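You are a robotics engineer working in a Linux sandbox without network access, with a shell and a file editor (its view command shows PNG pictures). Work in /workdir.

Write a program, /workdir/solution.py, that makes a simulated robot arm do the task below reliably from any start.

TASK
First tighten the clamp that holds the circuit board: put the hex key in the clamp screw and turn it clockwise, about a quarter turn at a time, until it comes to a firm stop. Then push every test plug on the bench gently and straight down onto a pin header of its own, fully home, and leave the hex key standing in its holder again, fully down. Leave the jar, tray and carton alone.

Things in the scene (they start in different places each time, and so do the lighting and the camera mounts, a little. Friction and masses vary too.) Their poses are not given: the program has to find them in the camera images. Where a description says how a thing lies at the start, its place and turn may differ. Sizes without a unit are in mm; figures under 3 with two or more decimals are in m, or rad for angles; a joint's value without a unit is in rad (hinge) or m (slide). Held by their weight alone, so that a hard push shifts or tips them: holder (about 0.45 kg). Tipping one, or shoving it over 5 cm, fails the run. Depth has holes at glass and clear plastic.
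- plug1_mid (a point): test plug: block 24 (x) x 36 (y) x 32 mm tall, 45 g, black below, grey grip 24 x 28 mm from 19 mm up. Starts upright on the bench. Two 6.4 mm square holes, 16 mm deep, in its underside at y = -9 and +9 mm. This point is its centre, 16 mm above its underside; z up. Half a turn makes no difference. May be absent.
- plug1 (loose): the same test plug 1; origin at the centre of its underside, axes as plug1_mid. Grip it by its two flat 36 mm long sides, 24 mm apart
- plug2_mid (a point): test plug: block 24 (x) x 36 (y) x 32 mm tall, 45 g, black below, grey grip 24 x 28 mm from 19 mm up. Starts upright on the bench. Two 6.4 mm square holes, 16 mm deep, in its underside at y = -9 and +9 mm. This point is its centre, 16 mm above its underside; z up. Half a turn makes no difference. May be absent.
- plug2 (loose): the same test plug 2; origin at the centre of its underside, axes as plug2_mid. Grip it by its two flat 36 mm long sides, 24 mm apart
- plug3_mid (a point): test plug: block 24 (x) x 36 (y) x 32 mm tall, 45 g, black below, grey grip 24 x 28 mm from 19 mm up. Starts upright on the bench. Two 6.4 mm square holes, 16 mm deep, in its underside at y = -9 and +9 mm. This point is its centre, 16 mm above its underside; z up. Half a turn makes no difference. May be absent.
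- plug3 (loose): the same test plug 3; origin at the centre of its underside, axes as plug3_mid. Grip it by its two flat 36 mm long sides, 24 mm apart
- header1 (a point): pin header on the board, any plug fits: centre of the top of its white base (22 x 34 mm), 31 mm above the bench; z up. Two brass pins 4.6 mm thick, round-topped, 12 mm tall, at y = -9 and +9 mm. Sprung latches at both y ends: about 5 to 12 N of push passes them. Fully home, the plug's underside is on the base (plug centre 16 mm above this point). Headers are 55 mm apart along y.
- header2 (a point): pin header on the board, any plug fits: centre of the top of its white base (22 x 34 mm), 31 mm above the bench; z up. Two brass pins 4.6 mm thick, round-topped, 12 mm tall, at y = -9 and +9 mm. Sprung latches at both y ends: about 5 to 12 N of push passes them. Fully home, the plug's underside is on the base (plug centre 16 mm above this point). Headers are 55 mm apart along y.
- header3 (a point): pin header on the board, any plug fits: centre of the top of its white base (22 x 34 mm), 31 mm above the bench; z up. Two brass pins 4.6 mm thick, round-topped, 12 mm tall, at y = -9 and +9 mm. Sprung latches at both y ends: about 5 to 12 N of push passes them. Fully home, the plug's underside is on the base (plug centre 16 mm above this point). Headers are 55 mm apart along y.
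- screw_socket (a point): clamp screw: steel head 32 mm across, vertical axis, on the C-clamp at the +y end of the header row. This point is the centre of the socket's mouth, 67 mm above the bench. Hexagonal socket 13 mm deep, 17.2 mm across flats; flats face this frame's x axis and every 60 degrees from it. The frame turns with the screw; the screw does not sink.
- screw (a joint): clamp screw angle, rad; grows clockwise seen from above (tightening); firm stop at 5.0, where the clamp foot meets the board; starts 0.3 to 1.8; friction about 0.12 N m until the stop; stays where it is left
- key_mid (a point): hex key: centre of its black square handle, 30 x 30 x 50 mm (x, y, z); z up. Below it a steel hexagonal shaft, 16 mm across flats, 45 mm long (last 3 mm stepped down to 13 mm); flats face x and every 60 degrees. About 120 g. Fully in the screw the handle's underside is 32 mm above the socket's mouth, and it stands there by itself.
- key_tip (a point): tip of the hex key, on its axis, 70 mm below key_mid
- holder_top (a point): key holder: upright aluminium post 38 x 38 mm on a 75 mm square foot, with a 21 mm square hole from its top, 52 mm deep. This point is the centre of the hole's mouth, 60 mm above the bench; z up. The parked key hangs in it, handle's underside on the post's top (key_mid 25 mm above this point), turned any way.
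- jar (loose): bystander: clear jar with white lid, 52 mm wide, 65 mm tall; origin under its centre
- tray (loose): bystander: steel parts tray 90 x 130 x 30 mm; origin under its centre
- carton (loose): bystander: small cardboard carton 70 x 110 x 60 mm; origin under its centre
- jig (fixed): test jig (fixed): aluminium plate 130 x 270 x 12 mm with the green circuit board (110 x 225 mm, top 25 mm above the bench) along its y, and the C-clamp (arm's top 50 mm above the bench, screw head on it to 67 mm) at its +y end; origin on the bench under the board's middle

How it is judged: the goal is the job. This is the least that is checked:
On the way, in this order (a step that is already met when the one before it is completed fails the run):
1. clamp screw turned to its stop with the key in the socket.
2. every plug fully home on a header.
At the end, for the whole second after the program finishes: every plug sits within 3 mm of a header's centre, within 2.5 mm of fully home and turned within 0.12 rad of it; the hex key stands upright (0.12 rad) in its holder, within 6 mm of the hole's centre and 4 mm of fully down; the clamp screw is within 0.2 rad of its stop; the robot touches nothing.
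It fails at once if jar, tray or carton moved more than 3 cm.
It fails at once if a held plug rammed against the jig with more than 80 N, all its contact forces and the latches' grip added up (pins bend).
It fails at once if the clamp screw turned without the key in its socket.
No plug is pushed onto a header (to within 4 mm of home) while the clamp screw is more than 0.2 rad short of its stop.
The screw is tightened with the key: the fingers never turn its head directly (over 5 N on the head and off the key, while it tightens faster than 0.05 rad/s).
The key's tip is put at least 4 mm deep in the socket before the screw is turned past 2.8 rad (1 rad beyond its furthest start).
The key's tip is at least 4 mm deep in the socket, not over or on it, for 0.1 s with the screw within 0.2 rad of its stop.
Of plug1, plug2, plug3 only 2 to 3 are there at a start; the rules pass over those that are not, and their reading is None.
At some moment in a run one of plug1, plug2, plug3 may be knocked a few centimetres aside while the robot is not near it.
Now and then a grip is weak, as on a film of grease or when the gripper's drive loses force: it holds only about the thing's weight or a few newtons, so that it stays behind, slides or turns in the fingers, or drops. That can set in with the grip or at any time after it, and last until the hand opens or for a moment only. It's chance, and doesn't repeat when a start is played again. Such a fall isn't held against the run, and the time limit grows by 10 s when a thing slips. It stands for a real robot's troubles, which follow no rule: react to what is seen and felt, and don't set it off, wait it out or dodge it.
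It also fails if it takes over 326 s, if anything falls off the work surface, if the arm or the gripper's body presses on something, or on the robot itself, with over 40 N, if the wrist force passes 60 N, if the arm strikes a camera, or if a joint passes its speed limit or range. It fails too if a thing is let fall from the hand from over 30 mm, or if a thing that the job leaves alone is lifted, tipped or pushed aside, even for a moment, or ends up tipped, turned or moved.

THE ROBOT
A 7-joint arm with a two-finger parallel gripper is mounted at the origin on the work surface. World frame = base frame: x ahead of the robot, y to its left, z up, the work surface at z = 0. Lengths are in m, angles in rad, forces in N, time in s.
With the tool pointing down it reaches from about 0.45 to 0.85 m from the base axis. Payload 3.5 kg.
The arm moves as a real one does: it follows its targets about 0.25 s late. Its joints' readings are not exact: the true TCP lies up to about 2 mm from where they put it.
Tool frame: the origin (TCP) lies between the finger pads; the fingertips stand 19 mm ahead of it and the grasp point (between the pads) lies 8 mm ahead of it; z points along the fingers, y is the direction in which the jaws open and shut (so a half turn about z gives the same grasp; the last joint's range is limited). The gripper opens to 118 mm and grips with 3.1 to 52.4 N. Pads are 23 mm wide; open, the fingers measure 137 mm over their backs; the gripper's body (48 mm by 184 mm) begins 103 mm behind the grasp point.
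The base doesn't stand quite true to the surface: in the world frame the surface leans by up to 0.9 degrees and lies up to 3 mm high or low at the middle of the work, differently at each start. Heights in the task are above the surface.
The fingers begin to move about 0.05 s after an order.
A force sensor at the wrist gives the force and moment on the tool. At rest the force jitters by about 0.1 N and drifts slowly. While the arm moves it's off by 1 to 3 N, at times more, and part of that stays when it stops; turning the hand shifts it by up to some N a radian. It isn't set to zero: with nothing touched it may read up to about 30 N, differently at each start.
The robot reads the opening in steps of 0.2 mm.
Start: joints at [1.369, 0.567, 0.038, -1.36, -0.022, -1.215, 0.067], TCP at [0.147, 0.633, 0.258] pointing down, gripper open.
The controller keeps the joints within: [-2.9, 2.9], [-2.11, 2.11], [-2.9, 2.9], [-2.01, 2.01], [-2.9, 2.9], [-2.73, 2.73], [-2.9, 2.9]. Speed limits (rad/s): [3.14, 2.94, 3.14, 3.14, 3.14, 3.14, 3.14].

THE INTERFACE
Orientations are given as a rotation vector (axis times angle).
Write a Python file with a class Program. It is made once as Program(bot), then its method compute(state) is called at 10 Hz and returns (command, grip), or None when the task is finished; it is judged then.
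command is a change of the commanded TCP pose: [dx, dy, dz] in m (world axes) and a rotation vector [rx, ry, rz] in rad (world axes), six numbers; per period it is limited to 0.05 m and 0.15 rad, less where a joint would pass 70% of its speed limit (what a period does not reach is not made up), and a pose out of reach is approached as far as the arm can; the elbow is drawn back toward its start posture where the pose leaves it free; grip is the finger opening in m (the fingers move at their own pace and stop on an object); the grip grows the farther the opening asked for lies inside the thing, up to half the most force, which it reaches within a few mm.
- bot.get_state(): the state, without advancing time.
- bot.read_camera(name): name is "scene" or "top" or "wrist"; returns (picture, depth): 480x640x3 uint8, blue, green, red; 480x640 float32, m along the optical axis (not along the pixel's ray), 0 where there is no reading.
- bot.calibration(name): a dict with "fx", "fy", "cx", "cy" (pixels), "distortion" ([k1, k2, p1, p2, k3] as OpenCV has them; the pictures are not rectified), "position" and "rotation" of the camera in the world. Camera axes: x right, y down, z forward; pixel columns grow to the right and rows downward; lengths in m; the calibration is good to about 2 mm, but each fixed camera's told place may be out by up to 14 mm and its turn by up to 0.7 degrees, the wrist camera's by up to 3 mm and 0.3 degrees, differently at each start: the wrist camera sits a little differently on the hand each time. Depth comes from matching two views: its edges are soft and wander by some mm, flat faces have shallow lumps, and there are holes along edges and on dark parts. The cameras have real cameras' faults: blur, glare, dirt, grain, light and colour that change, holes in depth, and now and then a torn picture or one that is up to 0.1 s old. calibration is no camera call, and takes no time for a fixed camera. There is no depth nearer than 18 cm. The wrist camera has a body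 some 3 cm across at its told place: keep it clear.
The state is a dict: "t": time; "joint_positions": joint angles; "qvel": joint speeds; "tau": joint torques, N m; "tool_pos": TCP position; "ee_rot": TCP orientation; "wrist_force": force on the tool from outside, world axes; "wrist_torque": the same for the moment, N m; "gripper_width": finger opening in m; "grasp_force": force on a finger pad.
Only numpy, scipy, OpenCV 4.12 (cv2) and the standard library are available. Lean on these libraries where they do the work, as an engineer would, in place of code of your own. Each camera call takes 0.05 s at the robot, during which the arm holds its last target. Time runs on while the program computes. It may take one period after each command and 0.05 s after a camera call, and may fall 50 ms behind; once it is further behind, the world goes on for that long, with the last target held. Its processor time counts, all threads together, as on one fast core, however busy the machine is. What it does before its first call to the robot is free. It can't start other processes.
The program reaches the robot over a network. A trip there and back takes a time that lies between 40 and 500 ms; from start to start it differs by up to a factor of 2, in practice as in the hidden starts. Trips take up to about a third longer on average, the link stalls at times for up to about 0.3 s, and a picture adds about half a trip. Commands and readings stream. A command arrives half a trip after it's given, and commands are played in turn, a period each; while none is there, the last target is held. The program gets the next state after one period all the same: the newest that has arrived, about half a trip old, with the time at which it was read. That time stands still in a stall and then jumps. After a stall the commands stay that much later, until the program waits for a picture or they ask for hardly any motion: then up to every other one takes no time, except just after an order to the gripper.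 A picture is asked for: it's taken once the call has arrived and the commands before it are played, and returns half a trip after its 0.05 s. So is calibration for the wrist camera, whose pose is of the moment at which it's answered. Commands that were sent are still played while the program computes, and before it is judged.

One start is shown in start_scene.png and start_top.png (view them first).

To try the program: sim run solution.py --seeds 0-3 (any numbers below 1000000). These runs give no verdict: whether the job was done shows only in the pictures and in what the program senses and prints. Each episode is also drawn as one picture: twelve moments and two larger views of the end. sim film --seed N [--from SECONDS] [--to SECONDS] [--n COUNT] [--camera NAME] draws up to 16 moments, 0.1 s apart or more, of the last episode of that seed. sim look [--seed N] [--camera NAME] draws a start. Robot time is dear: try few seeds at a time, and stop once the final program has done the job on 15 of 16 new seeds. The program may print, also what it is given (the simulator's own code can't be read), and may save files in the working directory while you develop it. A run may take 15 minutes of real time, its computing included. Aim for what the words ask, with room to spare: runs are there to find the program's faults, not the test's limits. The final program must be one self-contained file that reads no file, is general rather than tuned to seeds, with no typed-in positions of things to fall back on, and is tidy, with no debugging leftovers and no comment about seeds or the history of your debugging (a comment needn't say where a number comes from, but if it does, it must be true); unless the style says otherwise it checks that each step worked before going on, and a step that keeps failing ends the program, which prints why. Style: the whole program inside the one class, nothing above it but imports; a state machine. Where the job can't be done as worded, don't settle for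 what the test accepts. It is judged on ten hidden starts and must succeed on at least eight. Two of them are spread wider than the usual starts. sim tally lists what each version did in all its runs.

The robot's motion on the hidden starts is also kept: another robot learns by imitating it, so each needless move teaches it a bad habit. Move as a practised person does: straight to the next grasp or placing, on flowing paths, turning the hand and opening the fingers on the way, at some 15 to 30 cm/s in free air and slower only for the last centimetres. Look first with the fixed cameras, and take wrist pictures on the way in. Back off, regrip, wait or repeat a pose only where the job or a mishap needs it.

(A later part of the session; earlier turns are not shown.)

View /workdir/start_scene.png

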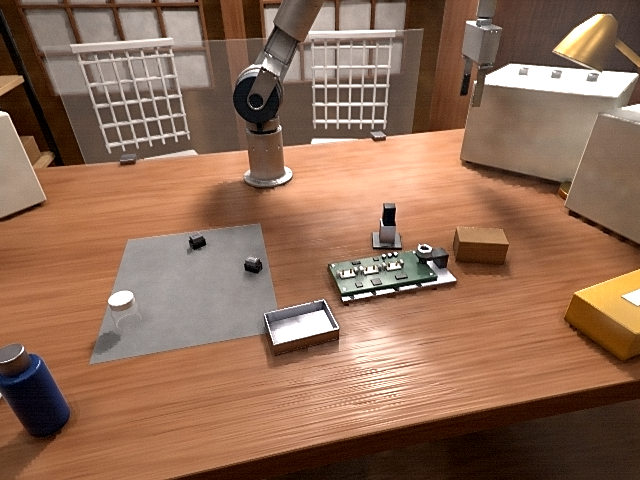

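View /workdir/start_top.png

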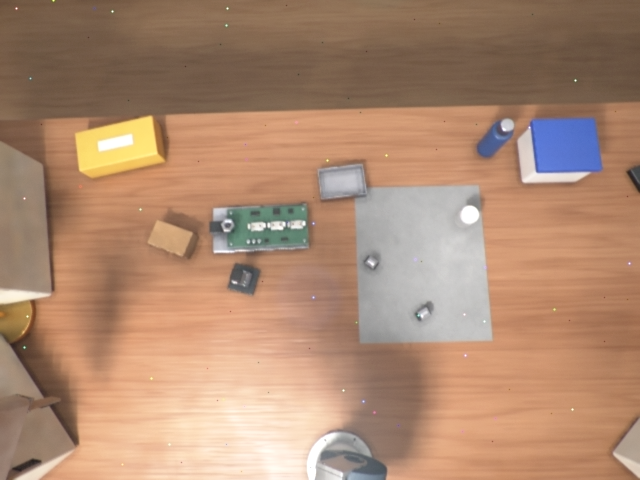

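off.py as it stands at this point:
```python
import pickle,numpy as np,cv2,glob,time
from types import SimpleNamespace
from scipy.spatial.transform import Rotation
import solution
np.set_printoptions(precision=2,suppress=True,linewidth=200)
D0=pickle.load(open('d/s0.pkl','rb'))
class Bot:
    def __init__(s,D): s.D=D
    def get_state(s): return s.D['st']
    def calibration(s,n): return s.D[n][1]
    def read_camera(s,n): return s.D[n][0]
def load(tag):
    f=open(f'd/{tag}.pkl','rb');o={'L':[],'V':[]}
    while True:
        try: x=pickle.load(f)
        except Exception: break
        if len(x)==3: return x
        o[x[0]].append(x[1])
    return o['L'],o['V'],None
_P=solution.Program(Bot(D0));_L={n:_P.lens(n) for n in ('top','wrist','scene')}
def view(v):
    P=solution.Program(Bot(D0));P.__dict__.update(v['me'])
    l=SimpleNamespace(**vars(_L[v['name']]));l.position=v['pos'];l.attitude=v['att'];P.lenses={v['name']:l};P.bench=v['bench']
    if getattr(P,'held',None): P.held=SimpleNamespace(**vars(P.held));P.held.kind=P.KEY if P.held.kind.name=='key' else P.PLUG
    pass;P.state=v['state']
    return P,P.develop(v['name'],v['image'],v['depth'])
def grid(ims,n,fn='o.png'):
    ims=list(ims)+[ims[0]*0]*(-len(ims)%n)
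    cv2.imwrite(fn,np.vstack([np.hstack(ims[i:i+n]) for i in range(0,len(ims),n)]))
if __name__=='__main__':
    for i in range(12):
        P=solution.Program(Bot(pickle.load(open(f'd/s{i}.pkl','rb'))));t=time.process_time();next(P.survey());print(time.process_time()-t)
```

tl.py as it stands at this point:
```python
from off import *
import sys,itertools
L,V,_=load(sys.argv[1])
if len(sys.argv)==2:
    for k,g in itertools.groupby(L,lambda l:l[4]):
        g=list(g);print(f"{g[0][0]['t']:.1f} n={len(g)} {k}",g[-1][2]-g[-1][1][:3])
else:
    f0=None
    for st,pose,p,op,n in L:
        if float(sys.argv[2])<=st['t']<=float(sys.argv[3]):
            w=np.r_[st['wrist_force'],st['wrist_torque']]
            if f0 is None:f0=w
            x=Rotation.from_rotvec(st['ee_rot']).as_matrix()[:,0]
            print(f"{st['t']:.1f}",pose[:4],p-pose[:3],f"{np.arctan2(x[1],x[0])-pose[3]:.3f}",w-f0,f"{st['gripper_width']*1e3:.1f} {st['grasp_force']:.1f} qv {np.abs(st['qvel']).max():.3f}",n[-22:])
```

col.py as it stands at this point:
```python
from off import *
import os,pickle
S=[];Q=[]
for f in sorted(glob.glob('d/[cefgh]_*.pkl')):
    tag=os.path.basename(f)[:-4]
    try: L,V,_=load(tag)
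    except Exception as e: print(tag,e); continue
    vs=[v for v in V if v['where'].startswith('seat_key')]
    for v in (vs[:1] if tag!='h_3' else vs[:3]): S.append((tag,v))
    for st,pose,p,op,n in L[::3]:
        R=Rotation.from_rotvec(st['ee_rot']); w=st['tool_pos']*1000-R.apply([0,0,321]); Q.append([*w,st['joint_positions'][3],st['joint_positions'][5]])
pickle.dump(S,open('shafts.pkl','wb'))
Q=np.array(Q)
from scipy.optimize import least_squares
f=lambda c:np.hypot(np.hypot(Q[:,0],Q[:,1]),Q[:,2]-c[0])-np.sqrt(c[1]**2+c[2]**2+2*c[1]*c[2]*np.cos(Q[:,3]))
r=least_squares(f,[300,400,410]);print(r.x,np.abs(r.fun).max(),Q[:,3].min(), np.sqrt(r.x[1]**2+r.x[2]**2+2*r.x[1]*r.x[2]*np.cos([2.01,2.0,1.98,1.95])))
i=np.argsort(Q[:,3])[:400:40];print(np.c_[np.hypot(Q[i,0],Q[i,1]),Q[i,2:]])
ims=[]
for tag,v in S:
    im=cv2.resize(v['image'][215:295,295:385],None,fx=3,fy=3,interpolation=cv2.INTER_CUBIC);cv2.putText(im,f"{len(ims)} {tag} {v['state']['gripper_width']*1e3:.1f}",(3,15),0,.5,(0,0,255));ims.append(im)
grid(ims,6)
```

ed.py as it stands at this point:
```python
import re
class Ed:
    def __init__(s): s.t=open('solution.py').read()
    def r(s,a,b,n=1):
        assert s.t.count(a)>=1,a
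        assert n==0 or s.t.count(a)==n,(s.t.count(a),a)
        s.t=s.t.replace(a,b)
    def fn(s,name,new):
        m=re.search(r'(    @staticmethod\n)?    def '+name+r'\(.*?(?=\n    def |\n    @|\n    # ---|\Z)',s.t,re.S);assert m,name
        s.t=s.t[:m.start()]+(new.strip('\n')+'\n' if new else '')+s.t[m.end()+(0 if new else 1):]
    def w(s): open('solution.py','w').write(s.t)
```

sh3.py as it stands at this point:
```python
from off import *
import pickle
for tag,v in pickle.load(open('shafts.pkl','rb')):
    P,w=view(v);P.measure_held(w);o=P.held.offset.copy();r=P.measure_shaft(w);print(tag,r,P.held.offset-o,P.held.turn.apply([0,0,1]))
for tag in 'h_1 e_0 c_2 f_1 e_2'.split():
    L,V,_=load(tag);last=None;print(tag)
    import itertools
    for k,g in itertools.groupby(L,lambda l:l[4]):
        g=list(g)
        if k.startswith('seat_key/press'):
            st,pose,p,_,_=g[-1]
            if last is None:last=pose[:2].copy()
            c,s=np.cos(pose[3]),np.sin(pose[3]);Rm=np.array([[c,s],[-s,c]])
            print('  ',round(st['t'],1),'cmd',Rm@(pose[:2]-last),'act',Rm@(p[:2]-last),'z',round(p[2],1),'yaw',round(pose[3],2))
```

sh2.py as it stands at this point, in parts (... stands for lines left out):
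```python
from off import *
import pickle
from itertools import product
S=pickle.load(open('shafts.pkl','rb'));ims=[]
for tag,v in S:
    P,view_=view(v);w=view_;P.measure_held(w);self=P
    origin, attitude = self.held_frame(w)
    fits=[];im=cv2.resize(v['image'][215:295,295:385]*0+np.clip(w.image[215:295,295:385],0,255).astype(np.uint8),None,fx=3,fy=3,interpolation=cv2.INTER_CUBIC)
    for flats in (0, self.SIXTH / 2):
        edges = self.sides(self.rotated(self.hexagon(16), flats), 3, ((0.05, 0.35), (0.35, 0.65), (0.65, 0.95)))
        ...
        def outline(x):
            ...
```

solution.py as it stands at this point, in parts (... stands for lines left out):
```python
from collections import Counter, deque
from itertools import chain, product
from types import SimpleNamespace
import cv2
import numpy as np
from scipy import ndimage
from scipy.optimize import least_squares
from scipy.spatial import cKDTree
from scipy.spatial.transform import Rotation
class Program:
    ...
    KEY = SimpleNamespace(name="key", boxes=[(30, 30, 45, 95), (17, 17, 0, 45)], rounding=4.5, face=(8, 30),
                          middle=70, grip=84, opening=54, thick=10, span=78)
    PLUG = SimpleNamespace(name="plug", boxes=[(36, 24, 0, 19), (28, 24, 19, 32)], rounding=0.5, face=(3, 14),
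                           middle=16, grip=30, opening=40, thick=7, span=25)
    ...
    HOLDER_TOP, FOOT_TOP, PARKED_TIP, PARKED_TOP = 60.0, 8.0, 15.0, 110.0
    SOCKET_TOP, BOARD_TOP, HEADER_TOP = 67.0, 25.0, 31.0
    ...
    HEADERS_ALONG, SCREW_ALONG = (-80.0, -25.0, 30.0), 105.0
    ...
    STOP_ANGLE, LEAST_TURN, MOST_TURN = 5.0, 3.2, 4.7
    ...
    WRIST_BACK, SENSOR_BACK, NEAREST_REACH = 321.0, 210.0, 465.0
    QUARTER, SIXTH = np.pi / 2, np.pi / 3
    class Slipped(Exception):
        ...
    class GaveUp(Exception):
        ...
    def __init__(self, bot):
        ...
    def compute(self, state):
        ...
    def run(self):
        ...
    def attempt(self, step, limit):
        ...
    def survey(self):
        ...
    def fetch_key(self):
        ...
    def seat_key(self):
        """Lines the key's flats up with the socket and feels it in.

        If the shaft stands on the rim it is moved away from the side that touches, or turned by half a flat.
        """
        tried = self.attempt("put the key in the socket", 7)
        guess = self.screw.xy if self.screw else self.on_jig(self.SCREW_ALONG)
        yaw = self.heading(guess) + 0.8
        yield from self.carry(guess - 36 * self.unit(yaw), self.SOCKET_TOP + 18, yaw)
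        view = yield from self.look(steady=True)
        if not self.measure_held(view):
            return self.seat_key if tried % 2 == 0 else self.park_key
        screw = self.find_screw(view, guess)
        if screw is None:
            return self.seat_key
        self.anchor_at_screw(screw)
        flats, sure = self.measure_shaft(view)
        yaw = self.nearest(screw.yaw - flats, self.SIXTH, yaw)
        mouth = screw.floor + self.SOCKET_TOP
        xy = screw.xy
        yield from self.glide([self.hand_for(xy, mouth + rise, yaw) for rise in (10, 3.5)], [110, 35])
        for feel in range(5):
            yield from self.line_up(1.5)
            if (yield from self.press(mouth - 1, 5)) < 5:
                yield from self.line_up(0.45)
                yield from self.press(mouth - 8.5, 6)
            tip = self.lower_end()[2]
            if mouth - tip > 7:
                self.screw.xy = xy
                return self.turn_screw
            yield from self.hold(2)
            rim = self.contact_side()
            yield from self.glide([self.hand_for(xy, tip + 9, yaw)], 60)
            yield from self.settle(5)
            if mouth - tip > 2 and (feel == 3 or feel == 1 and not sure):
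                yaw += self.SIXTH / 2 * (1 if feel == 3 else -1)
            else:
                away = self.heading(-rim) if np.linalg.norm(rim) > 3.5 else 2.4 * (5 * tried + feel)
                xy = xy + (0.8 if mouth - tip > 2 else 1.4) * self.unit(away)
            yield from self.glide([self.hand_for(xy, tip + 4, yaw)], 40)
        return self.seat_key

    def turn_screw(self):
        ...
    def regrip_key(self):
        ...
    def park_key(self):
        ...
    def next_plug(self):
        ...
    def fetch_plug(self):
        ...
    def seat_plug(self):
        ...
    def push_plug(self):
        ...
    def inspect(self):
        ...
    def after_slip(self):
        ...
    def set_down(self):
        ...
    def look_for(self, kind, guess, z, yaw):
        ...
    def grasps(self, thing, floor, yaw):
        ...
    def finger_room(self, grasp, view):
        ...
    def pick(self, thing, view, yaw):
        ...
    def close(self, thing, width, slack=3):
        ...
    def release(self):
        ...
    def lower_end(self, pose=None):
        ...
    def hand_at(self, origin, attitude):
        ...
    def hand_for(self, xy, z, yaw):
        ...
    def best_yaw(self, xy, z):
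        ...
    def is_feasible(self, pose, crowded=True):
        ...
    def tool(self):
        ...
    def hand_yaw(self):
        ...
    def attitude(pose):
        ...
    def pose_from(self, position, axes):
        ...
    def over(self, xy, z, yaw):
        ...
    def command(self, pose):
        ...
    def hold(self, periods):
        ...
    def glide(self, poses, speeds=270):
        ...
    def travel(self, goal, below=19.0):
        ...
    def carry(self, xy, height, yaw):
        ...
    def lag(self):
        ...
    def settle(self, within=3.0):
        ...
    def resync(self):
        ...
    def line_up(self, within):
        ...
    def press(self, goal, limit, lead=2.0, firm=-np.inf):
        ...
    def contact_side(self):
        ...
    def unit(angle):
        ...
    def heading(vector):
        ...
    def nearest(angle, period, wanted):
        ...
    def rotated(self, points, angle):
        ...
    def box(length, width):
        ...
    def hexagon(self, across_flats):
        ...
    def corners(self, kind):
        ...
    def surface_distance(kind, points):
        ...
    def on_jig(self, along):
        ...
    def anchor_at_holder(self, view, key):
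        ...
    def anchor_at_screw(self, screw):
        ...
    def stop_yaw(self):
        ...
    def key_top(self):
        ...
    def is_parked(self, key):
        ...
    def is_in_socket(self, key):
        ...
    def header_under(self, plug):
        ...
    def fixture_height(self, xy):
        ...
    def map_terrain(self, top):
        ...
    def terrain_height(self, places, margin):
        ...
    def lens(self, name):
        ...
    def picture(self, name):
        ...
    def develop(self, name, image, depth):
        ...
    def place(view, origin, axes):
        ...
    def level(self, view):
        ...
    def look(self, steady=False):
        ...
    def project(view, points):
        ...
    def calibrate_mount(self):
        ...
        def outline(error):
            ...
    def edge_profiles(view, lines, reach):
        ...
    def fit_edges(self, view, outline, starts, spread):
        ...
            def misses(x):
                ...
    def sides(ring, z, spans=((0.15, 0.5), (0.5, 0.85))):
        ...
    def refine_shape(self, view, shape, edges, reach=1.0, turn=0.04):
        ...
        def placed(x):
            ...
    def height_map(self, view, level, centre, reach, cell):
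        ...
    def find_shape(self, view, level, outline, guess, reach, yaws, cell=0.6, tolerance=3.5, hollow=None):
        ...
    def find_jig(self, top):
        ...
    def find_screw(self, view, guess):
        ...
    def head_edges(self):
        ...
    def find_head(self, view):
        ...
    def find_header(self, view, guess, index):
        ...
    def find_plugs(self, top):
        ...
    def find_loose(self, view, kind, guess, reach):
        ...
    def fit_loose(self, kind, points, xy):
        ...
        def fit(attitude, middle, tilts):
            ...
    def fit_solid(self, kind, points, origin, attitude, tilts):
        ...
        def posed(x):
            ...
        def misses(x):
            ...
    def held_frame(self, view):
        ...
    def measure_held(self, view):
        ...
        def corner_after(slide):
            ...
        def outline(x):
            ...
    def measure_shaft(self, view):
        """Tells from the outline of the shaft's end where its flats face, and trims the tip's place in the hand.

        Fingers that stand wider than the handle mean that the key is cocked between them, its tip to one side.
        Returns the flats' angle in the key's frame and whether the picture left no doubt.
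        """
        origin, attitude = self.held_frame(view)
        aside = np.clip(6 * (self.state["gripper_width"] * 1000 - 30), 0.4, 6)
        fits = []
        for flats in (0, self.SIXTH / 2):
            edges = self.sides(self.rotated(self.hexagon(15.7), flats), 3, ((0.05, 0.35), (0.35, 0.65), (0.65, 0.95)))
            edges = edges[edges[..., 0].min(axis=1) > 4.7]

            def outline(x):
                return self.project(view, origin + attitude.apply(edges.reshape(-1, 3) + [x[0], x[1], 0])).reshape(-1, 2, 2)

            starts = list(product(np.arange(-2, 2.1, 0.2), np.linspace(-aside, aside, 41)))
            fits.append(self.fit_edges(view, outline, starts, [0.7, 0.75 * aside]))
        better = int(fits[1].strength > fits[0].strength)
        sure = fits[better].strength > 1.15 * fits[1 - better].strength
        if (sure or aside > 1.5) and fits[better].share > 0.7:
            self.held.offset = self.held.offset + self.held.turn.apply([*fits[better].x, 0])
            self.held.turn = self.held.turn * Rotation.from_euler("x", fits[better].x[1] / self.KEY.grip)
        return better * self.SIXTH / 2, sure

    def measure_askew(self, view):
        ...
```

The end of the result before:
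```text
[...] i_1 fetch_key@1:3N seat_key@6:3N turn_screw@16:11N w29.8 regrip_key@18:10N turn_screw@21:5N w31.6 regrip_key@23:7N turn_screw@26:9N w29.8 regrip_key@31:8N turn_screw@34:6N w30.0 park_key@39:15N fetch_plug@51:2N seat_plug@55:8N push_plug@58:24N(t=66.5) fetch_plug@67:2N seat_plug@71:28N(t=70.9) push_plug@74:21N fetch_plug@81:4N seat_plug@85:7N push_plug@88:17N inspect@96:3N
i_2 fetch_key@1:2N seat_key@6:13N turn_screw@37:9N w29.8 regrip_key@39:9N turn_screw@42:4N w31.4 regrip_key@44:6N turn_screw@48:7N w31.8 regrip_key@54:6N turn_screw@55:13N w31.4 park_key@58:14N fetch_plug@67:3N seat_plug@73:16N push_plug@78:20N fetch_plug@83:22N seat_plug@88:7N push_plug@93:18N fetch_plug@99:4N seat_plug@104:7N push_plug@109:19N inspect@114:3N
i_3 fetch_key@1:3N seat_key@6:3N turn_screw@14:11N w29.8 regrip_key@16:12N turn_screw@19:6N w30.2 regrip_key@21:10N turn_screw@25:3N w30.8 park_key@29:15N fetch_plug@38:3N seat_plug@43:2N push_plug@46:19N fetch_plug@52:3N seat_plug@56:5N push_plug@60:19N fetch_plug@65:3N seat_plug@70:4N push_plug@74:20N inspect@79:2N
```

```bash
cd /workdir && cat > feels.py <<'E'
from off import *
import sys,itertools
ims=[]
for tag in sys.argv[1:]:
    L,V,_=load(tag);last=None;print(tag)
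    for v in V:
        if v['where'].startswith('seat_key'):
            P,w=view(v);P.measure_held(w);o=P.held.offset.copy();r=P.measure_shaft(w);print(tag,r,P.held.offset-o,P.held.turn.apply([0,0,1]))
            s=P.find_screw(w,P.on_jig(105))
            im=cv2.resize(np.clip(w.image[130:310,270:410],0,255).astype(np.uint8),None,fx=4,fy=4,interpolation=cv2.INTER_CUBIC)
            for ring in (32,17.2):
                px=P.project(w,np.c_[P.rotated(P.hexagon(ring),s.yaw)+s.xy,np.full(6,s.floor+67)])
                cv2.polylines(im,[np.round(((px-[270,130])+.5)*4-.5).astype(np.int32)],True,(0,0,255))
            ims.append(im)
    for k,g in itertools.groupby(L,lambda l:l[4]):
        g=list(g)
        if k.startswith('seat_key/press'):
            st,pose,p,_,_=g[-1]
            if last is None:last=pose[:2].copy();y0=pose[3]
            c,s=np.cos(y0),np.sin(y0);Rm=np.array([[c,s],[-s,c]])
            print('  ',round(st['t'],1),'cmd',Rm@(pose[:2]-last),'act',Rm@(p[:2]-last),'z',round(p[2],1),'yaw',round(pose[3],2))
grid(ims,3)
E
python3 feels.py i_2 h_1 e_0
```

View /workdir/o.png

```text
i_2
i_2 (0.5235987755982988, np.False_) [0. 0. 0.] [-0. -0. -1.]
i_2 (0.5235987755982988, np.True_) [-0.11  0.12  0.  ] [-0. -0. -1.]
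   10.7 cmd [0. 0.] act [ 0.7  -0.79] z 145.8 yaw 1.68
   13.7 cmd [0. 0.] act [ 0.27 -1.12] z 142.9 yaw 1.68
   17.8 cmd [0.32 0.73] act [0.25 0.52] z 142.9 yaw 1.68
   21.8 cmd [0.41 1.07] act [0.38 1.15] z 143.1 yaw 1.16
   25.6 cmd [-0.31  1.42] act [-0.3   1.44] z 143.0 yaw 1.16
   29.1 cmd [-0.4   1.08] act [-0.77  2.46] z 145.9 yaw 1.68
   36.9 cmd [-0.75  0.17] act [-0.49 -0.44] z 138.7 yaw 1.67
h_1
h_1 (0.5235987755982988, np.True_) [0.1 0.2 0. ] [ 0. -0. -1.]
   11.9 cmd [0. 0.] act [-0.33  0.09] z 151.0 yaw 0.97
   15.7 cmd [-0.77  0.22] act [-0.65  0.2 ] z 151.0 yaw 0.97
   20.9 cmd [-1.26 -0.41] act [-1.4  -0.46] z 146.4 yaw 0.97
e_0
e_0 (0.5235987755982988, np.True_) [ 0.15 -0.03  0.  ] [ 0.  0. -1.]
e_0 (0.5235987755982988, np.True_) [ 0.08 -0.04  0.  ] [ 0.  0. -1.]
e_0 (0.5235987755982988, np.True_) [-0.  0.  0.] [ 0. -0. -1.]
   12.3 cmd [0. 0.] act [-0.2   0.43] z 162.5 yaw 1.35
   14.5 cmd [0. 0.] act [-0.13  0.08] z 159.1 yaw 1.35
   20.1 cmd [ 0.2  -0.88] act [ 0.33 -0.8 ] z 159.1 yaw 1.35
   24.9 cmd [0.66 0.61] act [0.71 0.56] z 162.0 yaw 1.35
   35.3 cmd [0.01 0.11] act [-0.24  0.08] z 159.1 yaw 1.36
   42.4 cmd [0.04 0.15] act [-0.09  0.09] z 159.1 yaw 0.83
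   47.6 cmd [ 0.87 -0.16] act [ 0.87 -0.33] z 161.7 yaw 1.36
   53.4 cmd [-0.19  0.99] act [-0.3   0.94] z 159.1 yaw 1.36
   61.8 cmd [-0.65 -0.5 ] act [-0.6  -0.45] z 155.1 yaw 1.36
```

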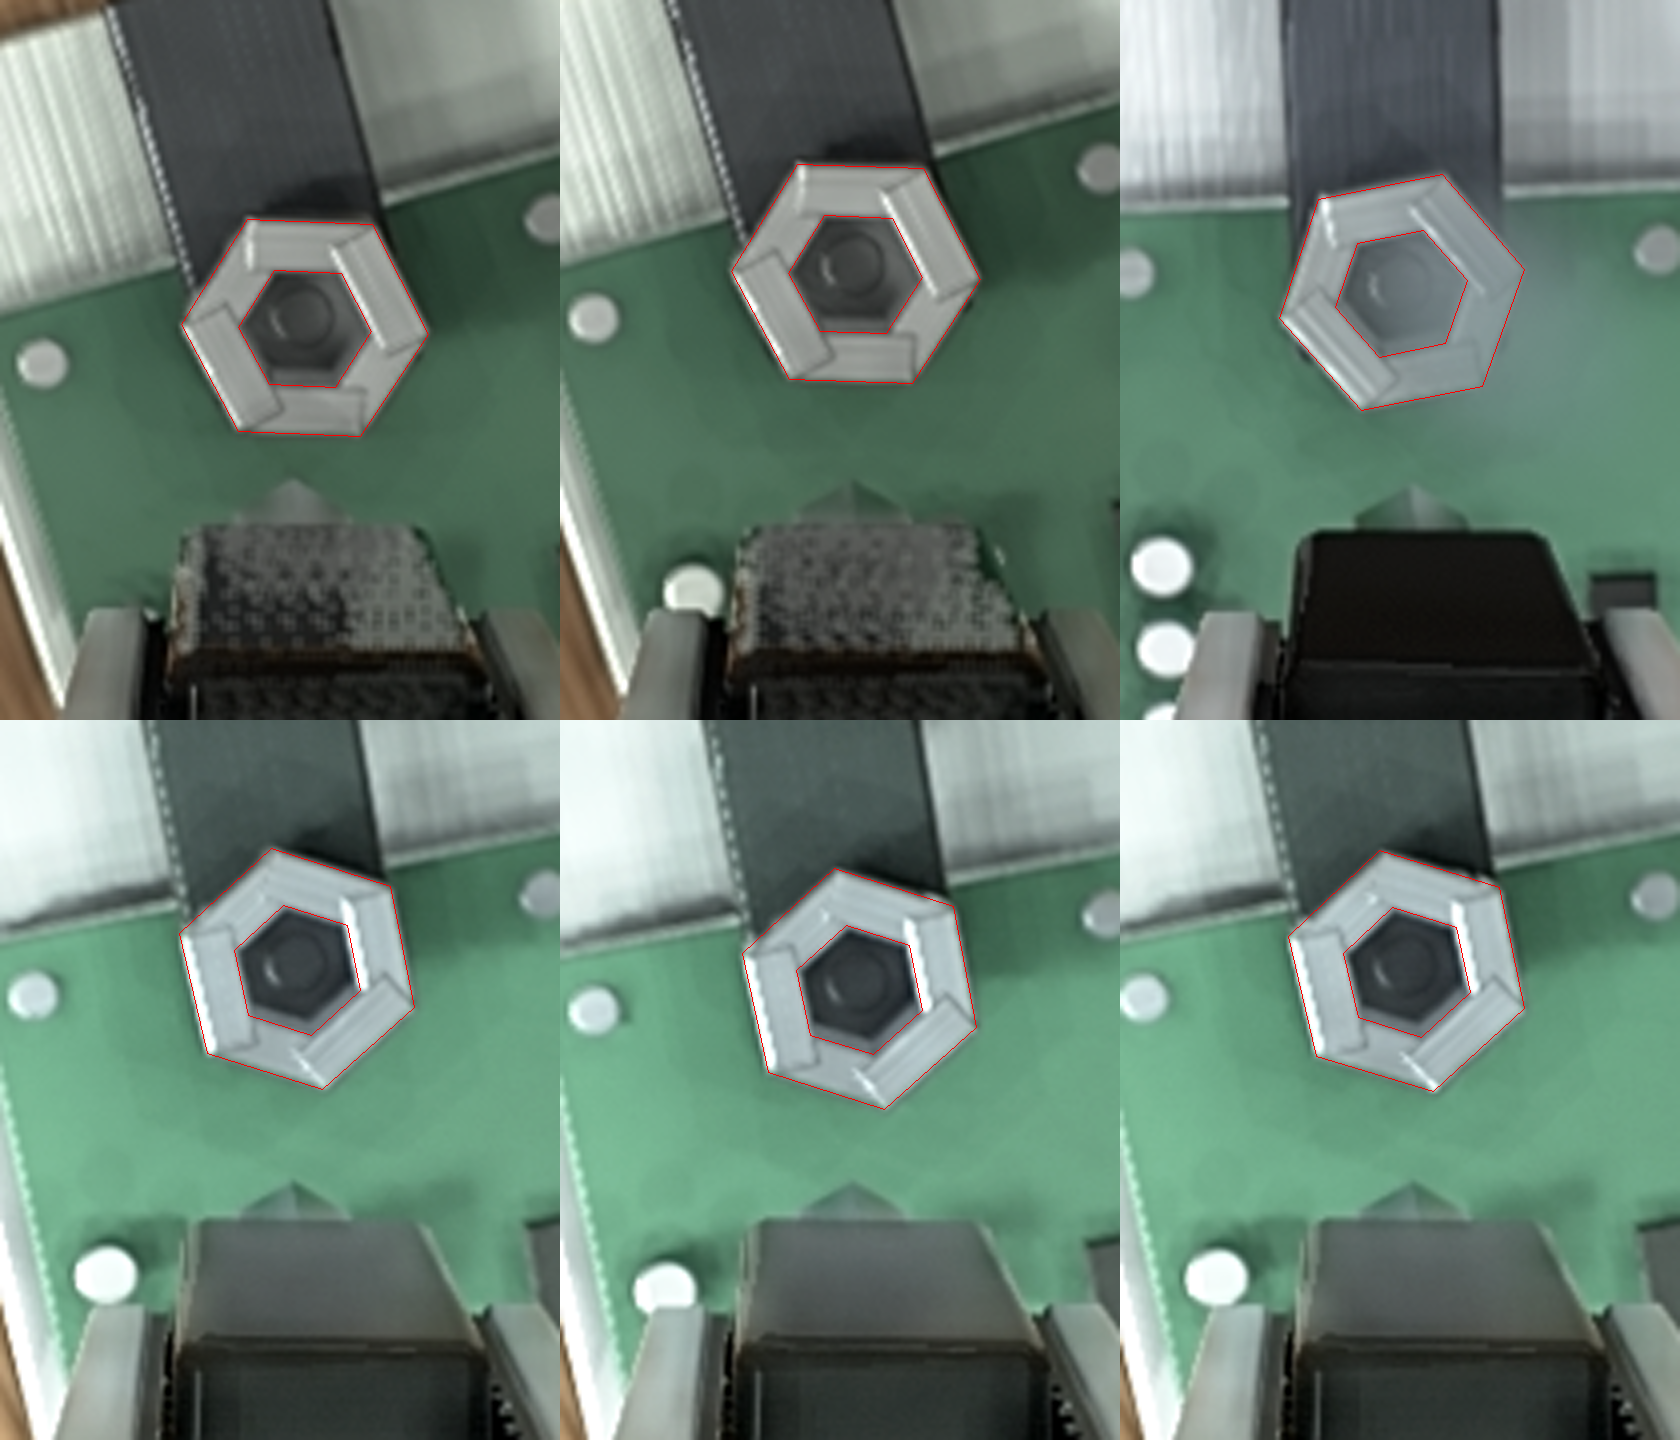

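```bash
cd /workdir && cat > bias.py <<'E'
from off import *
import os,itertools
o=[]
for f in sorted(glob.glob('d/[cefghi]_*.pkl')):
    tag=os.path.basename(f)[:-4]; L,V,_=load(tag)
    i=[k for k,l in enumerate(L) if l[4].startswith('turn_screw')]
    if not i: continue
    i=i[0]; pre=[l for l in L[:i] if l[4].startswith('seat_key/press')]
    n=sum(1 for k,g in itertools.groupby(L[:i],lambda l:l[4]) if k=='seat_key/hold')
    y0=L[i-1][1][3]; M0=np.mean([l[0]['wrist_torque'] for l in pre[-25:-12]],0)
    def hy(l):
        x=Rotation.from_rotvec(l[0]['ee_rot']).as_matrix()[:,0];return np.arctan2(x[1],x[0])
    c,s=np.cos(y0),np.sin(y0);Rm=np.array([[c,s],[-s,c]])
    def F(ls):
        M=np.mean([l[0]['wrist_torque'] for l in ls],0)-M0; return Rm@np.array([-M[1],M[0]])/0.29
    g=[l for l in L[i:i+16] if .28<y0-hy(l)<.6]
    if not g: continue
    lag=Rm@(L[i-1][2]-L[i-1][1][:3])[:2]; lag3=[Rm@(l[2]-l[1][:3])[:2] for l in pre[-14:-8]]
    print(tag,n,'in',F(L[i-3:i]),'stroke',F(g),'lag',lag,np.mean(lag3,0)); 
    if n==0:o.append(np.r_[F(L[i-3:i]),F(g),lag,np.mean(lag3,0)])
print(np.mean(o,0),np.median(o,0),np.std(o,0))
E
python3 bias.py; python3 tl.py i_2 8.5 14.2 | cut -c1-140
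```

```text
c_0 0 in [ 0.22 -0.17] stroke [ 2.33 -2.51] lag [ 0.23 -0.07] [ 0.27 -0.1 ]
c_1 0 in [-0.4  -0.25] stroke [1.89 2.62] lag [ 0.31 -0.01] [ 0.3  -0.04]
c_2 0 in [ 0.21 -1.06] stroke [ 2.22 -1.92] lag [-0.08 -0.27] [-0.05 -0.32]
c_3 0 in [-0.29  0.15] stroke [2.63 3.55] lag [0.33 0.01] [0.3  0.01]
e_0 0 in [-1.58 -0.97] stroke [-0.57 -3.43] lag [0.05 0.06] [-0.12  0.01]
e_1 0 in [-1.5   0.86] stroke [0.61 4.69] lag [ 0.03 -0.03] [-0.04  0.08]
e_2 0 in [-0.91  0.51] stroke [1.37 4.02] lag [0.01 0.  ] [-0.06  0.02]
e_3 0 in [0.02 0.  ] stroke [2.47 3.18] lag [-0.04  0.04] [-0.06  0.04]
e_4 0 in [-0.02 -0.01] stroke [4.19 2.78] lag [ 0.01 -0.01] [ 0.01 -0.  ]
e_5 0 in [ 0.02 -0.01] stroke [4.95 0.36] lag [-0.14 -0.01] [0.14 0.32]
e_6 0 in [0.03 0.02] stroke [3.12 0.92] lag [ 0.02 -0.03] [ 0.01 -0.  ]
e_7 0 in [-0.01 -0.  ] stroke [0.27 2.23] lag [ 0.15 -0.42] [ 0.06 -0.04]
f_0 3 in [0.68 0.01] stroke [1.36 4.58] lag [-0.02 -0.06] [-0.01 -0.05]
f_1 0 in [-1.53  0.92] stroke [1.56 3.85] lag [-0.01 -0.04] [-0.05 -0.  ]
g_0 0 in [-0.05  1.24] stroke [3.52 5.94] lag [-0.    0.05] [-0.05  0.1 ]
g_1 0 in [0.03 0.99] stroke [3.65 3.89] lag [-0.07 -0.01] [0.09 0.04]
g_2 0 in [ 0.01 -0.01] stroke [3.26 1.45] lag [-0.03 -0.01] [-0.14  0.16]
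g_3 0 in [0.01 0.  ] stroke [2.17 3.07] lag [-0.18  0.05] [-0.1   0.03]
h_0 0 in [ 0.01 -0.02] stroke [2.15 3.92] lag [-0.04  0.01] [-0.08 -0.  ]
h_1 2 in [ 0.51 -1.6 ] stroke [ 2.24 -0.62] lag [-0.14 -0.05] [-0.17 -0.07]
h_2 0 in [0.   0.03] stroke [0.66 2.01] lag [-0.09  0.04] [-0.09  0.08]
h_3 19 in [-0.03 -0.55] stroke [1.65 1.87] lag [0.03 0.11] [0.05 0.09]
i_0 0 in [-0.01 -0.01] stroke [2.12 1.54] lag [-0.02  0.  ] [ 0.03 -0.02]
i_1 0 in [0.36 0.18] stroke [ 1.87 -0.83] lag [ 0.03 -0.05] [0.04 0.03]
i_2 5 in [-0.11  0.41] stroke [ 1.23 -2.22] lag [ 0.27 -0.61] [ 0.16 -0.44]
i_3 0 in [ 0.01 -0.01] stroke [3.02 1.93] lag [ 0.13 -0.07] [ 0.24 -0.15]
[-0.24  0.11  2.25  1.97  0.03 -0.04  0.03  0.01] [ 0.01  0.    2.2   2.42  0.   -0.01 -0.01  0.01] [0.57 0.54 1.28 2.35 0.13 0.11 0.13 0.12]
8.6 [632.91 253.58 155.5    1.64] [-10.32 -19.41   6.88] -0.397 [0. 0. 0. 0. 0. 0.] 29.8 26.2 qv 0.387 seat_key/glide
8.7 [634.02 255.68 152.64   1.68] [-10.73 -18.82   8.75] -0.373 [-1.8  -0.12 -0.   -0.01  0.01 -0.  ] 29.8 26.2 qv 0.638 seat_key/glide
8.8 [634.07 255.76 150.45   1.68] [ -9.9  -14.98   9.81] -0.283 [-1.26 -0.2   0.4  -0.02  0.04 -0.  ] 29.8 26.2 qv 0.773 seat_key/glide
8.8 [634.07 255.76 149.4    1.68] [ -7.56 -10.34  10.85] -0.195 [-0.46  0.37  1.51 -0.    0.01 -0.  ] 29.8 26.2 qv 0.734 seat_key/glide
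8.9 [634.07 255.76 149.4    1.68] [-5.06 -5.93  9.1 ] -0.113 [-0.94  1.17  1.43  0.01  0.    0.01] 29.8 26.2 qv 0.562 seat_key/line_up
9.1 [634.07 255.76 149.4    1.68] [-3.95 -3.18  6.24] -0.054 [-0.64  0.29  1.07  0.01  0.01  0.01] 29.8 26.2 qv 0.314 seat_key/line_up
9.2 [634.07 255.76 149.4    1.68] [-3.28 -2.09  4.16] -0.026 [-1.38  0.99  0.92 -0.01  0.02  0.  ] 29.8 26.2 qv 0.168 seat_key/line_up
9.2 [634.07 255.76 149.4    1.68] [-2.5  -1.49  2.33] -0.012 [-1.47  0.78  0.86 -0.    0.01 -0.  ] 29.8 26.2 qv 0.084 seat_key/line_up
9.3 [634.07 255.76 149.4    1.68] [-1.97 -1.23  1.09] -0.006 [-1.8   0.27  0.66 -0.02  0.05 -0.01] 29.8 26.2 qv 0.044 seat_key/line_up
9.4 [634.07 255.76 148.7    1.68] [-0.91 -0.75  1.15] -0.003 [-1.26  0.26  0.63 -0.01  0.02 -0.  ] 29.8 26.2 qv 0.023 seat_key/press/press
9.6 [634.07 255.76 148.     1.68] [-0.36 -0.44  1.61] -0.001 [-0.9   0.4   0.87 -0.01  0.02 -0.  ] 29.8 26.2 qv 0.015 seat_key/press/press
9.6 [634.07 255.76 147.6    1.68] [-0.27 -0.39  2.  ] -0.001 [-1.01  0.4   0.78 -0.    0.02  0.  ] 29.8 26.2 qv 0.013 seat_key/press/press
9.8 [634.07 255.76 147.23   1.68] [ 0.36 -0.13  2.  ] 0.001 [-1.5   0.46  0.67 -0.01  0.02 -0.  ] 29.8 26.2 qv 0.008 seat_key/press/press
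9.8 [634.07 255.76 146.91   1.68] [ 0.55 -0.22  2.  ] 0.002 [-1.14  0.76  0.25  0.01  0.05 -0.  ] 29.8 26.2 qv 0.020 seat_key/press/press
9.9 [634.07 255.76 146.68   1.68] [ 0.95 -0.98  2.  ] 0.001 [-0.5   0.38  0.91 -0.03  0.01  0.  ] 29.8 26.2 qv 0.028 seat_key/press/press
10.0 [634.07 255.76 146.23   1.68] [ 0.83 -0.51  2.  ] -0.000 [-0.8   0.45  0.87 -0.01  0.01 -0.  ] 29.8 26.2 qv 0.017 seat_key/press/press
10.2 [634.07 255.76 145.72   1.68] [0.63 0.16 2.  ] 0.000 [-0.45  0.44  0.78 -0.01  0.02 -0.02] 29.8 26.2 qv 0.015 seat_key/press/press
10.2 [634.07 255.76 145.37   1.68] [0.51 0.51 2.  ] 0.000 [-0.82  0.29  0.68 -0.02  0.02 -0.  ] 29.8 26.2 qv 0.013 seat_key/press/press
10.3 [634.07 255.76 145.1    1.68] [0.49 0.65 2.  ] 0.000 [-0.88  0.11  0.88 -0.02  0.02 -0.  ] 29.8 26.2 qv 0.012 seat_key/press/press
10.4 [634.07 255.76 144.9    1.68] [0.47 0.68 1.88] 0.000 [-0.84  0.03  0.69 -0.01  0.03 -0.  ] 29.8 26.2 qv 0.012 seat_key/press/press
10.6 [634.07 255.76 144.9    1.68] [0.54 0.76 1.51] 0.000 [-1.01  0.16  0.64 -0.02  0.02  0.  ] 29.8 26.2 qv 0.009 seat_key/press/press
10.7 [634.07 255.76 144.9    1.68] [0.62 0.78 1.18] 0.000 [-0.73  0.41  0.84 -0.02  0.03  0.  ] 29.8 26.2 qv 0.010 seat_key/press/press
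10.7 [634.07 255.76 144.9    1.68] [0.71 0.78 0.94] -0.000 [-0.86  0.27  0.86 -0.02  0.03 -0.  ] 29.8 26.2 qv 0.010 seat_key/press/press
10.8 [634.07 255.76 144.9    1.68] [0.75 0.84 0.65] 0.000 [-1.03  0.36  0.73 -0.01  0.03 -0.  ] 29.8 26.2 qv 0.009 seat_key/line_up
10.9 [634.07 255.76 144.9    1.68] [0.74 0.81 0.52] -0.000 [-0.77  0.28  0.76 -0.01  0.02 -0.  ] 29.8 26.2 qv 0.008 seat_key/line_up
11.1 [634.07 255.76 144.9    1.68] [0.68 0.8  0.41] 0.000 [-1.01  0.24  0.76 -0.02  0.03 -0.01] 29.8 26.2 qv 0.008 seat_key/line_up
11.2 [634.07 255.76 144.9    1.68] [0.67 0.77 0.33] -0.000 [-0.82  0.35  0.98 -0.02  0.02 -0.  ] 29.8 26.2 qv 0.008 seat_key/line_up
11.2 [634.07 255.76 144.9    1.68] [0.55 0.75 0.23] -0.000 [-0.89  0.47  1.01 -0.02  0.02  0.01] 29.8 26.2 qv 0.007 seat_key/line_up
11.3 [634.07 255.76 144.9    1.68] [0.5  0.65 0.18] -0.000 [-0.67  0.46  0.89 -0.01  0.03  0.  ] 29.8 26.2 qv 0.007 seat_key/line_up
11.4 [634.07 255.76 144.9    1.68] [0.43 0.69 0.13] -0.000 [-0.95  0.49  1.01 -0.01  0.03 -0.01] 29.8 26.2 qv 0.006 seat_key/line_up
11.5 [634.07 255.76 144.9    1.68] [0.34 0.62 0.03] -0.000 [-0.77  0.34  0.92 -0.01  0.02 -0.  ] 29.8 26.2 qv 0.006 seat_key/line_up
11.6 [634.07 255.76 144.9    1.68] [ 0.28  0.61 -0.01] -0.000 [-0.84  0.32  0.93 -0.02  0.02 -0.  ] 29.8 26.2 qv 0.006 seat_key/line_up
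11.8 [634.07 255.76 144.9    1.68] [ 0.2   0.58 -0.08] 0.000 [-0.95  0.48  1.02 -0.01  0.03 -0.01] 29.8 26.2 qv 0.007 seat_key/line_up
11.8 [634.07 255.76 144.9    1.68] [ 0.15  0.57 -0.1 ] 0.000 [-0.95  0.28  0.91 -0.02  0.02  0.  ] 29.8 26.2 qv 0.005 seat_key/line_up
11.9 [634.07 255.76 144.9    1.68] [ 0.1   0.49 -0.12] -0.000 [-0.9   0.38  1.05 -0.03  0.02  0.01] 29.8 26.2 qv 0.006 seat_key/line_up
12.0 [634.07 255.76 144.9    1.68] [ 0.06  0.51 -0.09] -0.000 [-0.96  0.53  0.91 -0.02  0.02  0.  ] 29.8 26.2 qv 0.005 seat_key/line_up
12.2 [634.07 255.76 144.9    1.68] [-0.01  0.49 -0.08] -0.000 [-0.85  0.44  0.96 -0.01  0.03 -0.  ] 29.8 26.2 qv 0.005 seat_key/line_up
12.2 [634.07 255.76 144.9    1.68] [-0.04  0.47 -0.06] -0.000 [-0.86  0.4   0.91 -0.02  0.02  0.  ] 29.8 26.2 qv 0.005 seat_key/line_up
12.3 [634.07 255.76 144.2    1.68] [-0.08  0.4   0.65] -0.000 [-0.81  0.5   0.84 -0.    0.03  0.  ] 29.8 26.2 qv 0.005 seat_key/press/press
12.4 [634.07 255.76 143.5    1.68] [-0.09  0.34  1.39] -0.000 [-1.08  0.41  1.   -0.01  0.02  0.  ] 29.8 26.2 qv 0.005 seat_key/press/press
12.6 [634.07 255.76 142.91   1.68] [-0.1   0.23  2.  ] -0.000 [-0.92  0.41  0.93 -0.02  0.03 -0.  ] 29.8 26.2 qv 0.004 seat_key/press/press
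12.6 [634.07 255.76 142.9    1.68] [0.2  0.35 2.  ] 0.000 [-0.93  0.52  0.9  -0.02  0.03 -0.01] 29.8 26.2 qv 0.004 seat_key/press/press
12.8 [634.07 255.76 142.9    1.68] [0.17 0.25 2.01] -0.000 [-0.9   0.42  0.82 -0.02  0.03 -0.01] 29.8 26.2 qv 0.004 seat_key/press/press
12.8 [634.07 255.76 142.8    1.68] [0.4  0.32 2.15] -0.000 [-1.06  0.49  1.24 -0.01  0.01 -0.  ] 29.8 26.2 qv 0.027 seat_key/press/press
12.9 [634.07 255.76 142.3    1.68] [0.61 0.36 2.  ] -0.000 [-1.07  0.32  0.51 -0.02  0.04 -0.01] 29.8 26.2 qv 0.012 seat_key/press/press
13.1 [634.07 255.76 141.67   1.68] [0.67 0.35 2.  ] -0.000 [-0.97  0.06  0.45 -0.03  0.02 -0.  ] 29.8 26.2 qv 0.006 seat_key/press/press
13.2 [634.07 255.76 141.55   1.68] [0.73 0.3  2.  ] -0.000 [-0.95  0.23  0.56 -0.01  0.02 -0.01] 29.8 26.2 qv 0.004 seat_key/press/press
13.2 [634.07 255.76 141.49   1.68] [0.78 0.33 2.  ] -0.000 [-0.99  0.15  0.67 -0.01  0.03 -0.  ] 29.8 26.2 qv 0.004 seat_key/press/press
13.3 [634.07 255.76 141.25   1.68] [0.87 0.34 2.15] -0.000 [-0.87  0.14  0.72 -0.02  0.03 -0.  ] 29.8 26.2 qv 0.006 seat_key/press/press
13.4 [634.07 255.76 141.09   1.68] [0.99 0.44 2.  ] -0.000 [-1.16  0.28  1.43 -0.02  0.05  0.  ] 29.8 26.2 qv 0.008 seat_key/press/press
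13.6 [634.07 255.76 140.98   1.68] [1.02 0.38 2.  ] -0.000 [-1.74  0.43  4.29 -0.    0.2  -0.  ] 29.8 26.2 qv 0.004 seat_key/press/press
13.7 [634.07 255.76 140.93   1.68] [1.08 0.39 2.  ] -0.000 [-1.41  0.43  6.25  0.01  0.23 -0.01] 29.8 26.2 qv 0.008 seat_key/press/press
13.8 [634.07 255.76 140.93   1.68] [1.07 0.31 1.85] 0.000 [-1.86  0.78  9.79  0.13  0.21  0.01] 29.8 26.2 qv 0.003 seat_key/hold
13.8 [634.07 255.76 140.93   1.68] [1.08 0.38 1.86] 0.000 [-2.06  0.93 10.21  0.13  0.27  0.02] 29.8 26.2 qv 0.003 seat_key/hold
13.9 [634.07 255.76 142.93   1.68] [ 1.07  0.33 -0.17] 0.000 [-2.29  0.81 10.27  0.15  0.31  0.01] 29.8 26.2 qv 0.003 seat_key/glide
14.1 [634.07 255.76 146.55   1.68] [ 1.05  0.38 -3.78] 0.000 [-1.99  0.21 10.61 -0.01  0.24  0.01] 29.8 26.2 qv 0.008 seat_key/glide
14.2 [634.07 255.76 150.17   1.68] [ 1.04  0.39 -7.4 ] 0.000 [-2.1   0.35 10.37  0.07  0.29  0.01] 29.8 26.2 qv 0.002 seat_key/glide
```

```bash
cd /workdir && sed -i 's/cefgh\]/cefghi]/; s/vs\[:1\] if tag!=.h_3. else vs\[:3\]/vs[:2]/' col.py && python3 col.py >/dev/null && cat > sh2.py <<'E'
from off import *
import pickle
from itertools import product
S=pickle.load(open('shafts.pkl','rb'))
for tag,v in S:
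    P,w=view(v);P.measure_held(w);self=P
    origin, attitude = self.held_frame(w)
    aside = np.clip(6 * (self.state["gripper_width"] * 1000 - 30), 0.4, 6)
    out=[]
    for ridge in (0,1,2):
      fits=[]
      for flats in (0, self.SIXTH / 2):
        ring=self.rotated(self.hexagon(15.7), flats)
        edges = self.sides(ring, 3, ((0.05, 0.35), (0.35, 0.65), (0.65, 0.95)))
        edges = edges[edges[..., 0].min(axis=1) > (4.7 if ridge<2 else 7.5 if flats==0 else 4.7)]
        if ridge: edges=np.r_[edges,[[(x,y,z),(x,y,z+7)] for x,y in ring if x>7 for z in (5,12)]]
        def outline(x):
            return self.project(w, origin + attitude.apply(edges.reshape(-1, 3) + [x[0], x[1], 0])).reshape(-1, 2, 2)
        f=self.fit_edges(w, outline, list(product(np.arange(-2, 2.1, 0.2), np.linspace(-aside, aside, 41))), [0.7,.75*aside]);fits.append(f)
      b=fits[int(fits[1].strength>fits[0].strength)]
      out.append(f"{fits[1].strength/fits[0].strength:.2f} {b.x} {b.share:.2f}")
    print(tag,' | '.join(out))
E
python3 sh2.py
```

```text
c_0 1.14 [-0.25  0.13] 1.00 | 1.33 [-0.24  0.23] 1.00 | 1.35 [-0.24  0.23] 1.00
c_1 1.24 [-0.37 -0.06] 1.00 | 1.41 [-0.4   0.03] 1.00 | 1.50 [-0.4   0.03] 1.00
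c_1 1.25 [-0.46  0.  ] 1.00 | 1.42 [-0.48  0.06] 1.00 | 1.49 [-0.48  0.06] 1.00
c_2 1.20 [ 0.08 -0.  ] 1.00 | 1.34 [-0.  0.] 1.00 | 1.41 [-0.  0.] 1.00
c_3 1.09 [0.21 0.06] 1.00 | 1.17 [-0.02  0.31] 0.50 | 1.07 [-0.02  0.31] 0.50
e_0 1.19 [0.15 0.03] 1.00 | 1.33 [0.13 0.05] 1.00 | 1.38 [0.13 0.05] 1.00
e_0 1.19 [0.08 0.04] 1.00 | 1.16 [ 0.11 -0.04] 0.88 | 1.26 [ 0.11 -0.04] 0.88
e_1 1.19 [ 0.17 -0.03] 1.00 | 1.18 [ 0.19 -0.15] 0.88 | 1.28 [ 0.19 -0.15] 0.88
e_2 1.21 [-0.17  0.12] 1.00 | 1.20 [-0.2   0.02] 0.75 | 1.17 [-0.2   0.02] 0.75
e_3 1.21 [-0.12  0.07] 1.00 | 1.31 [-0.13  0.03] 0.75 | 1.28 [-0.13  0.03] 0.75
e_4 1.33 [-2.13  0.2 ] 0.33 | 1.43 [-2.24  0.1 ] 0.50 | 1.24 [-2.24  0.1 ] 0.50
e_5 1.18 [-0.  0.] 1.00 | 1.43 [0.04 0.15] 1.00 | 1.55 [0.04 0.15] 1.00
e_6 1.04 [-0.27 -0.05] 1.00 | 1.16 [-0.28 -0.03] 1.00 | 1.21 [-0.28 -0.03] 1.00
e_7 1.23 [-0.28  0.11] 0.83 | 1.42 [-0.22  0.24] 0.75 | 1.49 [-0.22  0.24] 0.75
f_0 1.02 [-0.55  0.05] 0.67 | 0.72 [0.05 0.54] 0.67 | 0.73 [0.39 0.56] 0.86
f_0 0.99 [-0.79  0.61] 0.80 | 0.74 [-0.49  0.4 ] 0.78 | 0.79 [-0.44  0.02] 0.57
f_1 1.22 [-0.19 -0.03] 1.00 | 1.20 [-0.2 -0.1] 0.75 | 1.23 [-0.2 -0.1] 0.75
g_0 1.23 [-0.08  0.08] 1.00 | 1.30 [-0.07  0.03] 1.00 | 1.41 [-0.07  0.03] 1.00
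g_1 1.23 [ 0.07 -0.07] 1.00 | 1.30 [ 0.03 -0.13] 0.88 | 1.44 [ 0.03 -0.13] 0.88
g_2 1.20 [-0.31  0.05] 1.00 | 1.21 [-0.26  0.  ] 1.00 | 1.30 [-0.26  0.  ] 1.00
g_3 0.80 [0.11 0.11] 0.60 | 0.60 [0.11 0.33] 0.78 | 0.56 [0.12 0.3 ] 1.00
h_0 1.24 [ 0.05 -0.36] 1.00 | 1.28 [-0.02 -0.49] 0.75 | 1.41 [-0.02 -0.49] 0.75
h_1 1.30 [ 0.1 -0.2] 0.83 | 1.49 [ 0.02 -0.09] 0.75 | 1.59 [ 0.02 -0.09] 0.75
h_2 1.22 [ 0.69 -0.  ] 1.00 | 1.24 [ 0.7  -0.12] 0.88 | 1.37 [ 0.7  -0.12] 0.88
h_3 1.30 [ 0.38 -4.16] 1.00 | 1.32 [ 0.4  -4.17] 0.75 | 1.44 [ 0.4  -4.17] 0.75
h_3 1.20 [ 0.38 -3.81] 1.00 | 1.28 [ 0.41 -3.88] 0.75 | 1.41 [ 0.41 -3.88] 0.75
i_0 1.23 [ 0.08 -0.08] 1.00 | 1.29 [ 0.12 -0.15] 0.88 | 1.38 [ 0.12 -0.15] 0.88
i_0 1.24 [ 0.08 -0.08] 1.00 | 1.32 [ 0.09 -0.19] 0.88 | 1.41 [ 0.09 -0.19] 0.88
i_1 1.11 [-0.  0.] 0.83 | 1.13 [-0.05  0.09] 0.62 | 1.12 [-0.05  0.09] 0.62
i_2 1.13 [-0.34 -0.17] 0.67 | 1.14 [-0.34 -0.31] 0.62 | 1.08 [-0.34 -0.31] 0.62
i_2 1.16 [-0.11 -0.12] 1.00 | 1.40 [-0.11 -0.06] 1.00 | 1.49 [-0.11 -0.06] 1.00
i_3 1.18 [-0.11  0.12] 1.00 | 1.23 [-0.11  0.1 ] 0.88 | 1.33 [-0.11  0.1 ] 0.88
i_3 1.17 [-0.06  0.13] 1.00 | 1.29 [-0.07  0.24] 1.00 | 1.44 [-0.07  0.24] 1.00
```

```bash
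cd /workdir && python3 - <<'E'
from ed import Ed
e=Ed()
e.r('''            edges = self.sides(self.rotated(self.hexagon(15.7), flats), 3, ((0.05, 0.35), (0.35, 0.65), (0.65, 0.95)))
            edges = edges[edges[..., 0].min(axis=1) > 4.7]
''','''            ring = self.rotated(self.hexagon(15.7), flats)
            end = self.sides(ring, 3, ((0.05, 0.35), (0.35, 0.65), (0.65, 0.95)))
            ridges = [[(x, y, z), (x, y, z + 7)] for x, y in ring if x > 7 for z in (5, 12)]
            edges = np.r_[end[end[..., 0].min(axis=1) > 4.7], ridges]
''')
e.r("1.15 * fits[1 - better]","1.1 * fits[1 - better]")
e.r("Tells from the outline of the shaft's end where","Tells from the shaft's end and ridges where")
e.r('''            tip = self.lower_end()[2]
            if mouth - tip > 7:''','''            *touched, tip = self.lower_end()
            if mouth - tip > 7:''')
e.r("                xy = xy + (0.8 if","                xy = touched + (0.8 if")
e.w()
E
python3 sh3.py | head -33 | awk '{print $1,$2,$3}' | tr '\n' ' '; sed -n 128,172p solution.py
```

```text
c_0 (0.5235987755982988, np.True_) c_1 (0.5235987755982988, np.True_) c_1 (0.5235987755982988, np.True_) c_2 (0.5235987755982988, np.True_) c_3 (0.5235987755982988, np.True_) e_0 (0.5235987755982988, np.True_) e_0 (0.5235987755982988, np.True_) e_1 (0.5235987755982988, np.True_) e_2 (0.5235987755982988, np.True_) e_3 (0.5235987755982988, np.True_) e_4 (0.5235987755982988, np.True_) e_5 (0.5235987755982988, np.True_) e_6 (0.5235987755982988, np.True_) e_7 (0.5235987755982988, np.True_) f_0 (0.0, np.True_) f_0 (0.0, np.True_) f_1 (0.5235987755982988, np.True_) g_0 (0.5235987755982988, np.True_) g_1 (0.5235987755982988, np.True_) g_2 (0.5235987755982988, np.True_) g_3 (0.0, np.True_) h_0 (0.5235987755982988, np.True_) h_1 (0.5235987755982988, np.True_) h_2 (0.5235987755982988, np.True_) h_3 (0.5235987755982988, np.True_) h_3 (0.5235987755982988, np.True_) i_0 (0.5235987755982988, np.True_) i_0 (0.5235987755982988, np.True_)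 i_1 (0.5235987755982988, np.True_) i_2 (0.5235987755982988, np.True_) i_2 (0.5235987755982988, np.True_) i_3 (0.5235987755982988, np.True_) i_3 (0.5235987755982988, np.True_)         if not (yield from self.pick(key, view, yaw)):
            return self.fetch_key
        if not self.held.usual:
            return self.park_key if self.held.slant < 0.9 else self.set_down
        if self.tight:
            return self.park_key
        return self.turn_screw if self.is_in_socket(key) else self.seat_key

    def seat_key(self):
        """Lines the key's flats up with the socket and feels it in.

        If the shaft stands on the rim it is moved away from the side that touches, or turned by half a flat.
        """
        tried = self.attempt("put the key in the socket", 7)
        guess = self.screw.xy if self.screw else self.on_jig(self.SCREW_ALONG)
        yaw = self.heading(guess) + 0.8
        yield from self.carry(guess - 36 * self.unit(yaw), self.SOCKET_TOP + 18, yaw)
        view = yield from self.look(steady=True)
        if not self.measure_held(view):
            return self.seat_key if tried % 2 == 0 else self.park_key
        screw = self.find_screw(view, guess)
        if screw is None:
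            return self.seat_key
        self.anchor_at_screw(screw)
        flats, sure = self.measure_shaft(view)
        yaw = self.nearest(screw.yaw - flats, self.SIXTH, yaw)
        mouth = screw.floor + self.SOCKET_TOP
        xy = screw.xy
        yield from self.glide([self.hand_for(xy, mouth + rise, yaw) for rise in (10, 3.5)], [110, 35])
        for feel in range(5):
            yield from self.line_up(1.5)
            if (yield from self.press(mouth - 1, 5)) < 5:
                yield from self.line_up(0.45)
                yield from self.press(mouth - 8.5, 6)
            *touched, tip = self.lower_end()
            if mouth - tip > 7:
                self.screw.xy = xy
                return self.turn_screw
            yield from self.hold(2)
            rim = self.contact_side()
            yield from self.glide([self.hand_for(xy, tip + 9, yaw)], 60)
            yield from self.settle(5)
            if mouth - tip > 2 and (feel == 3 or feel == 1 and not sure):
                yaw += self.SIXTH / 2 * (1 if feel == 3 else -1)
            else:
```

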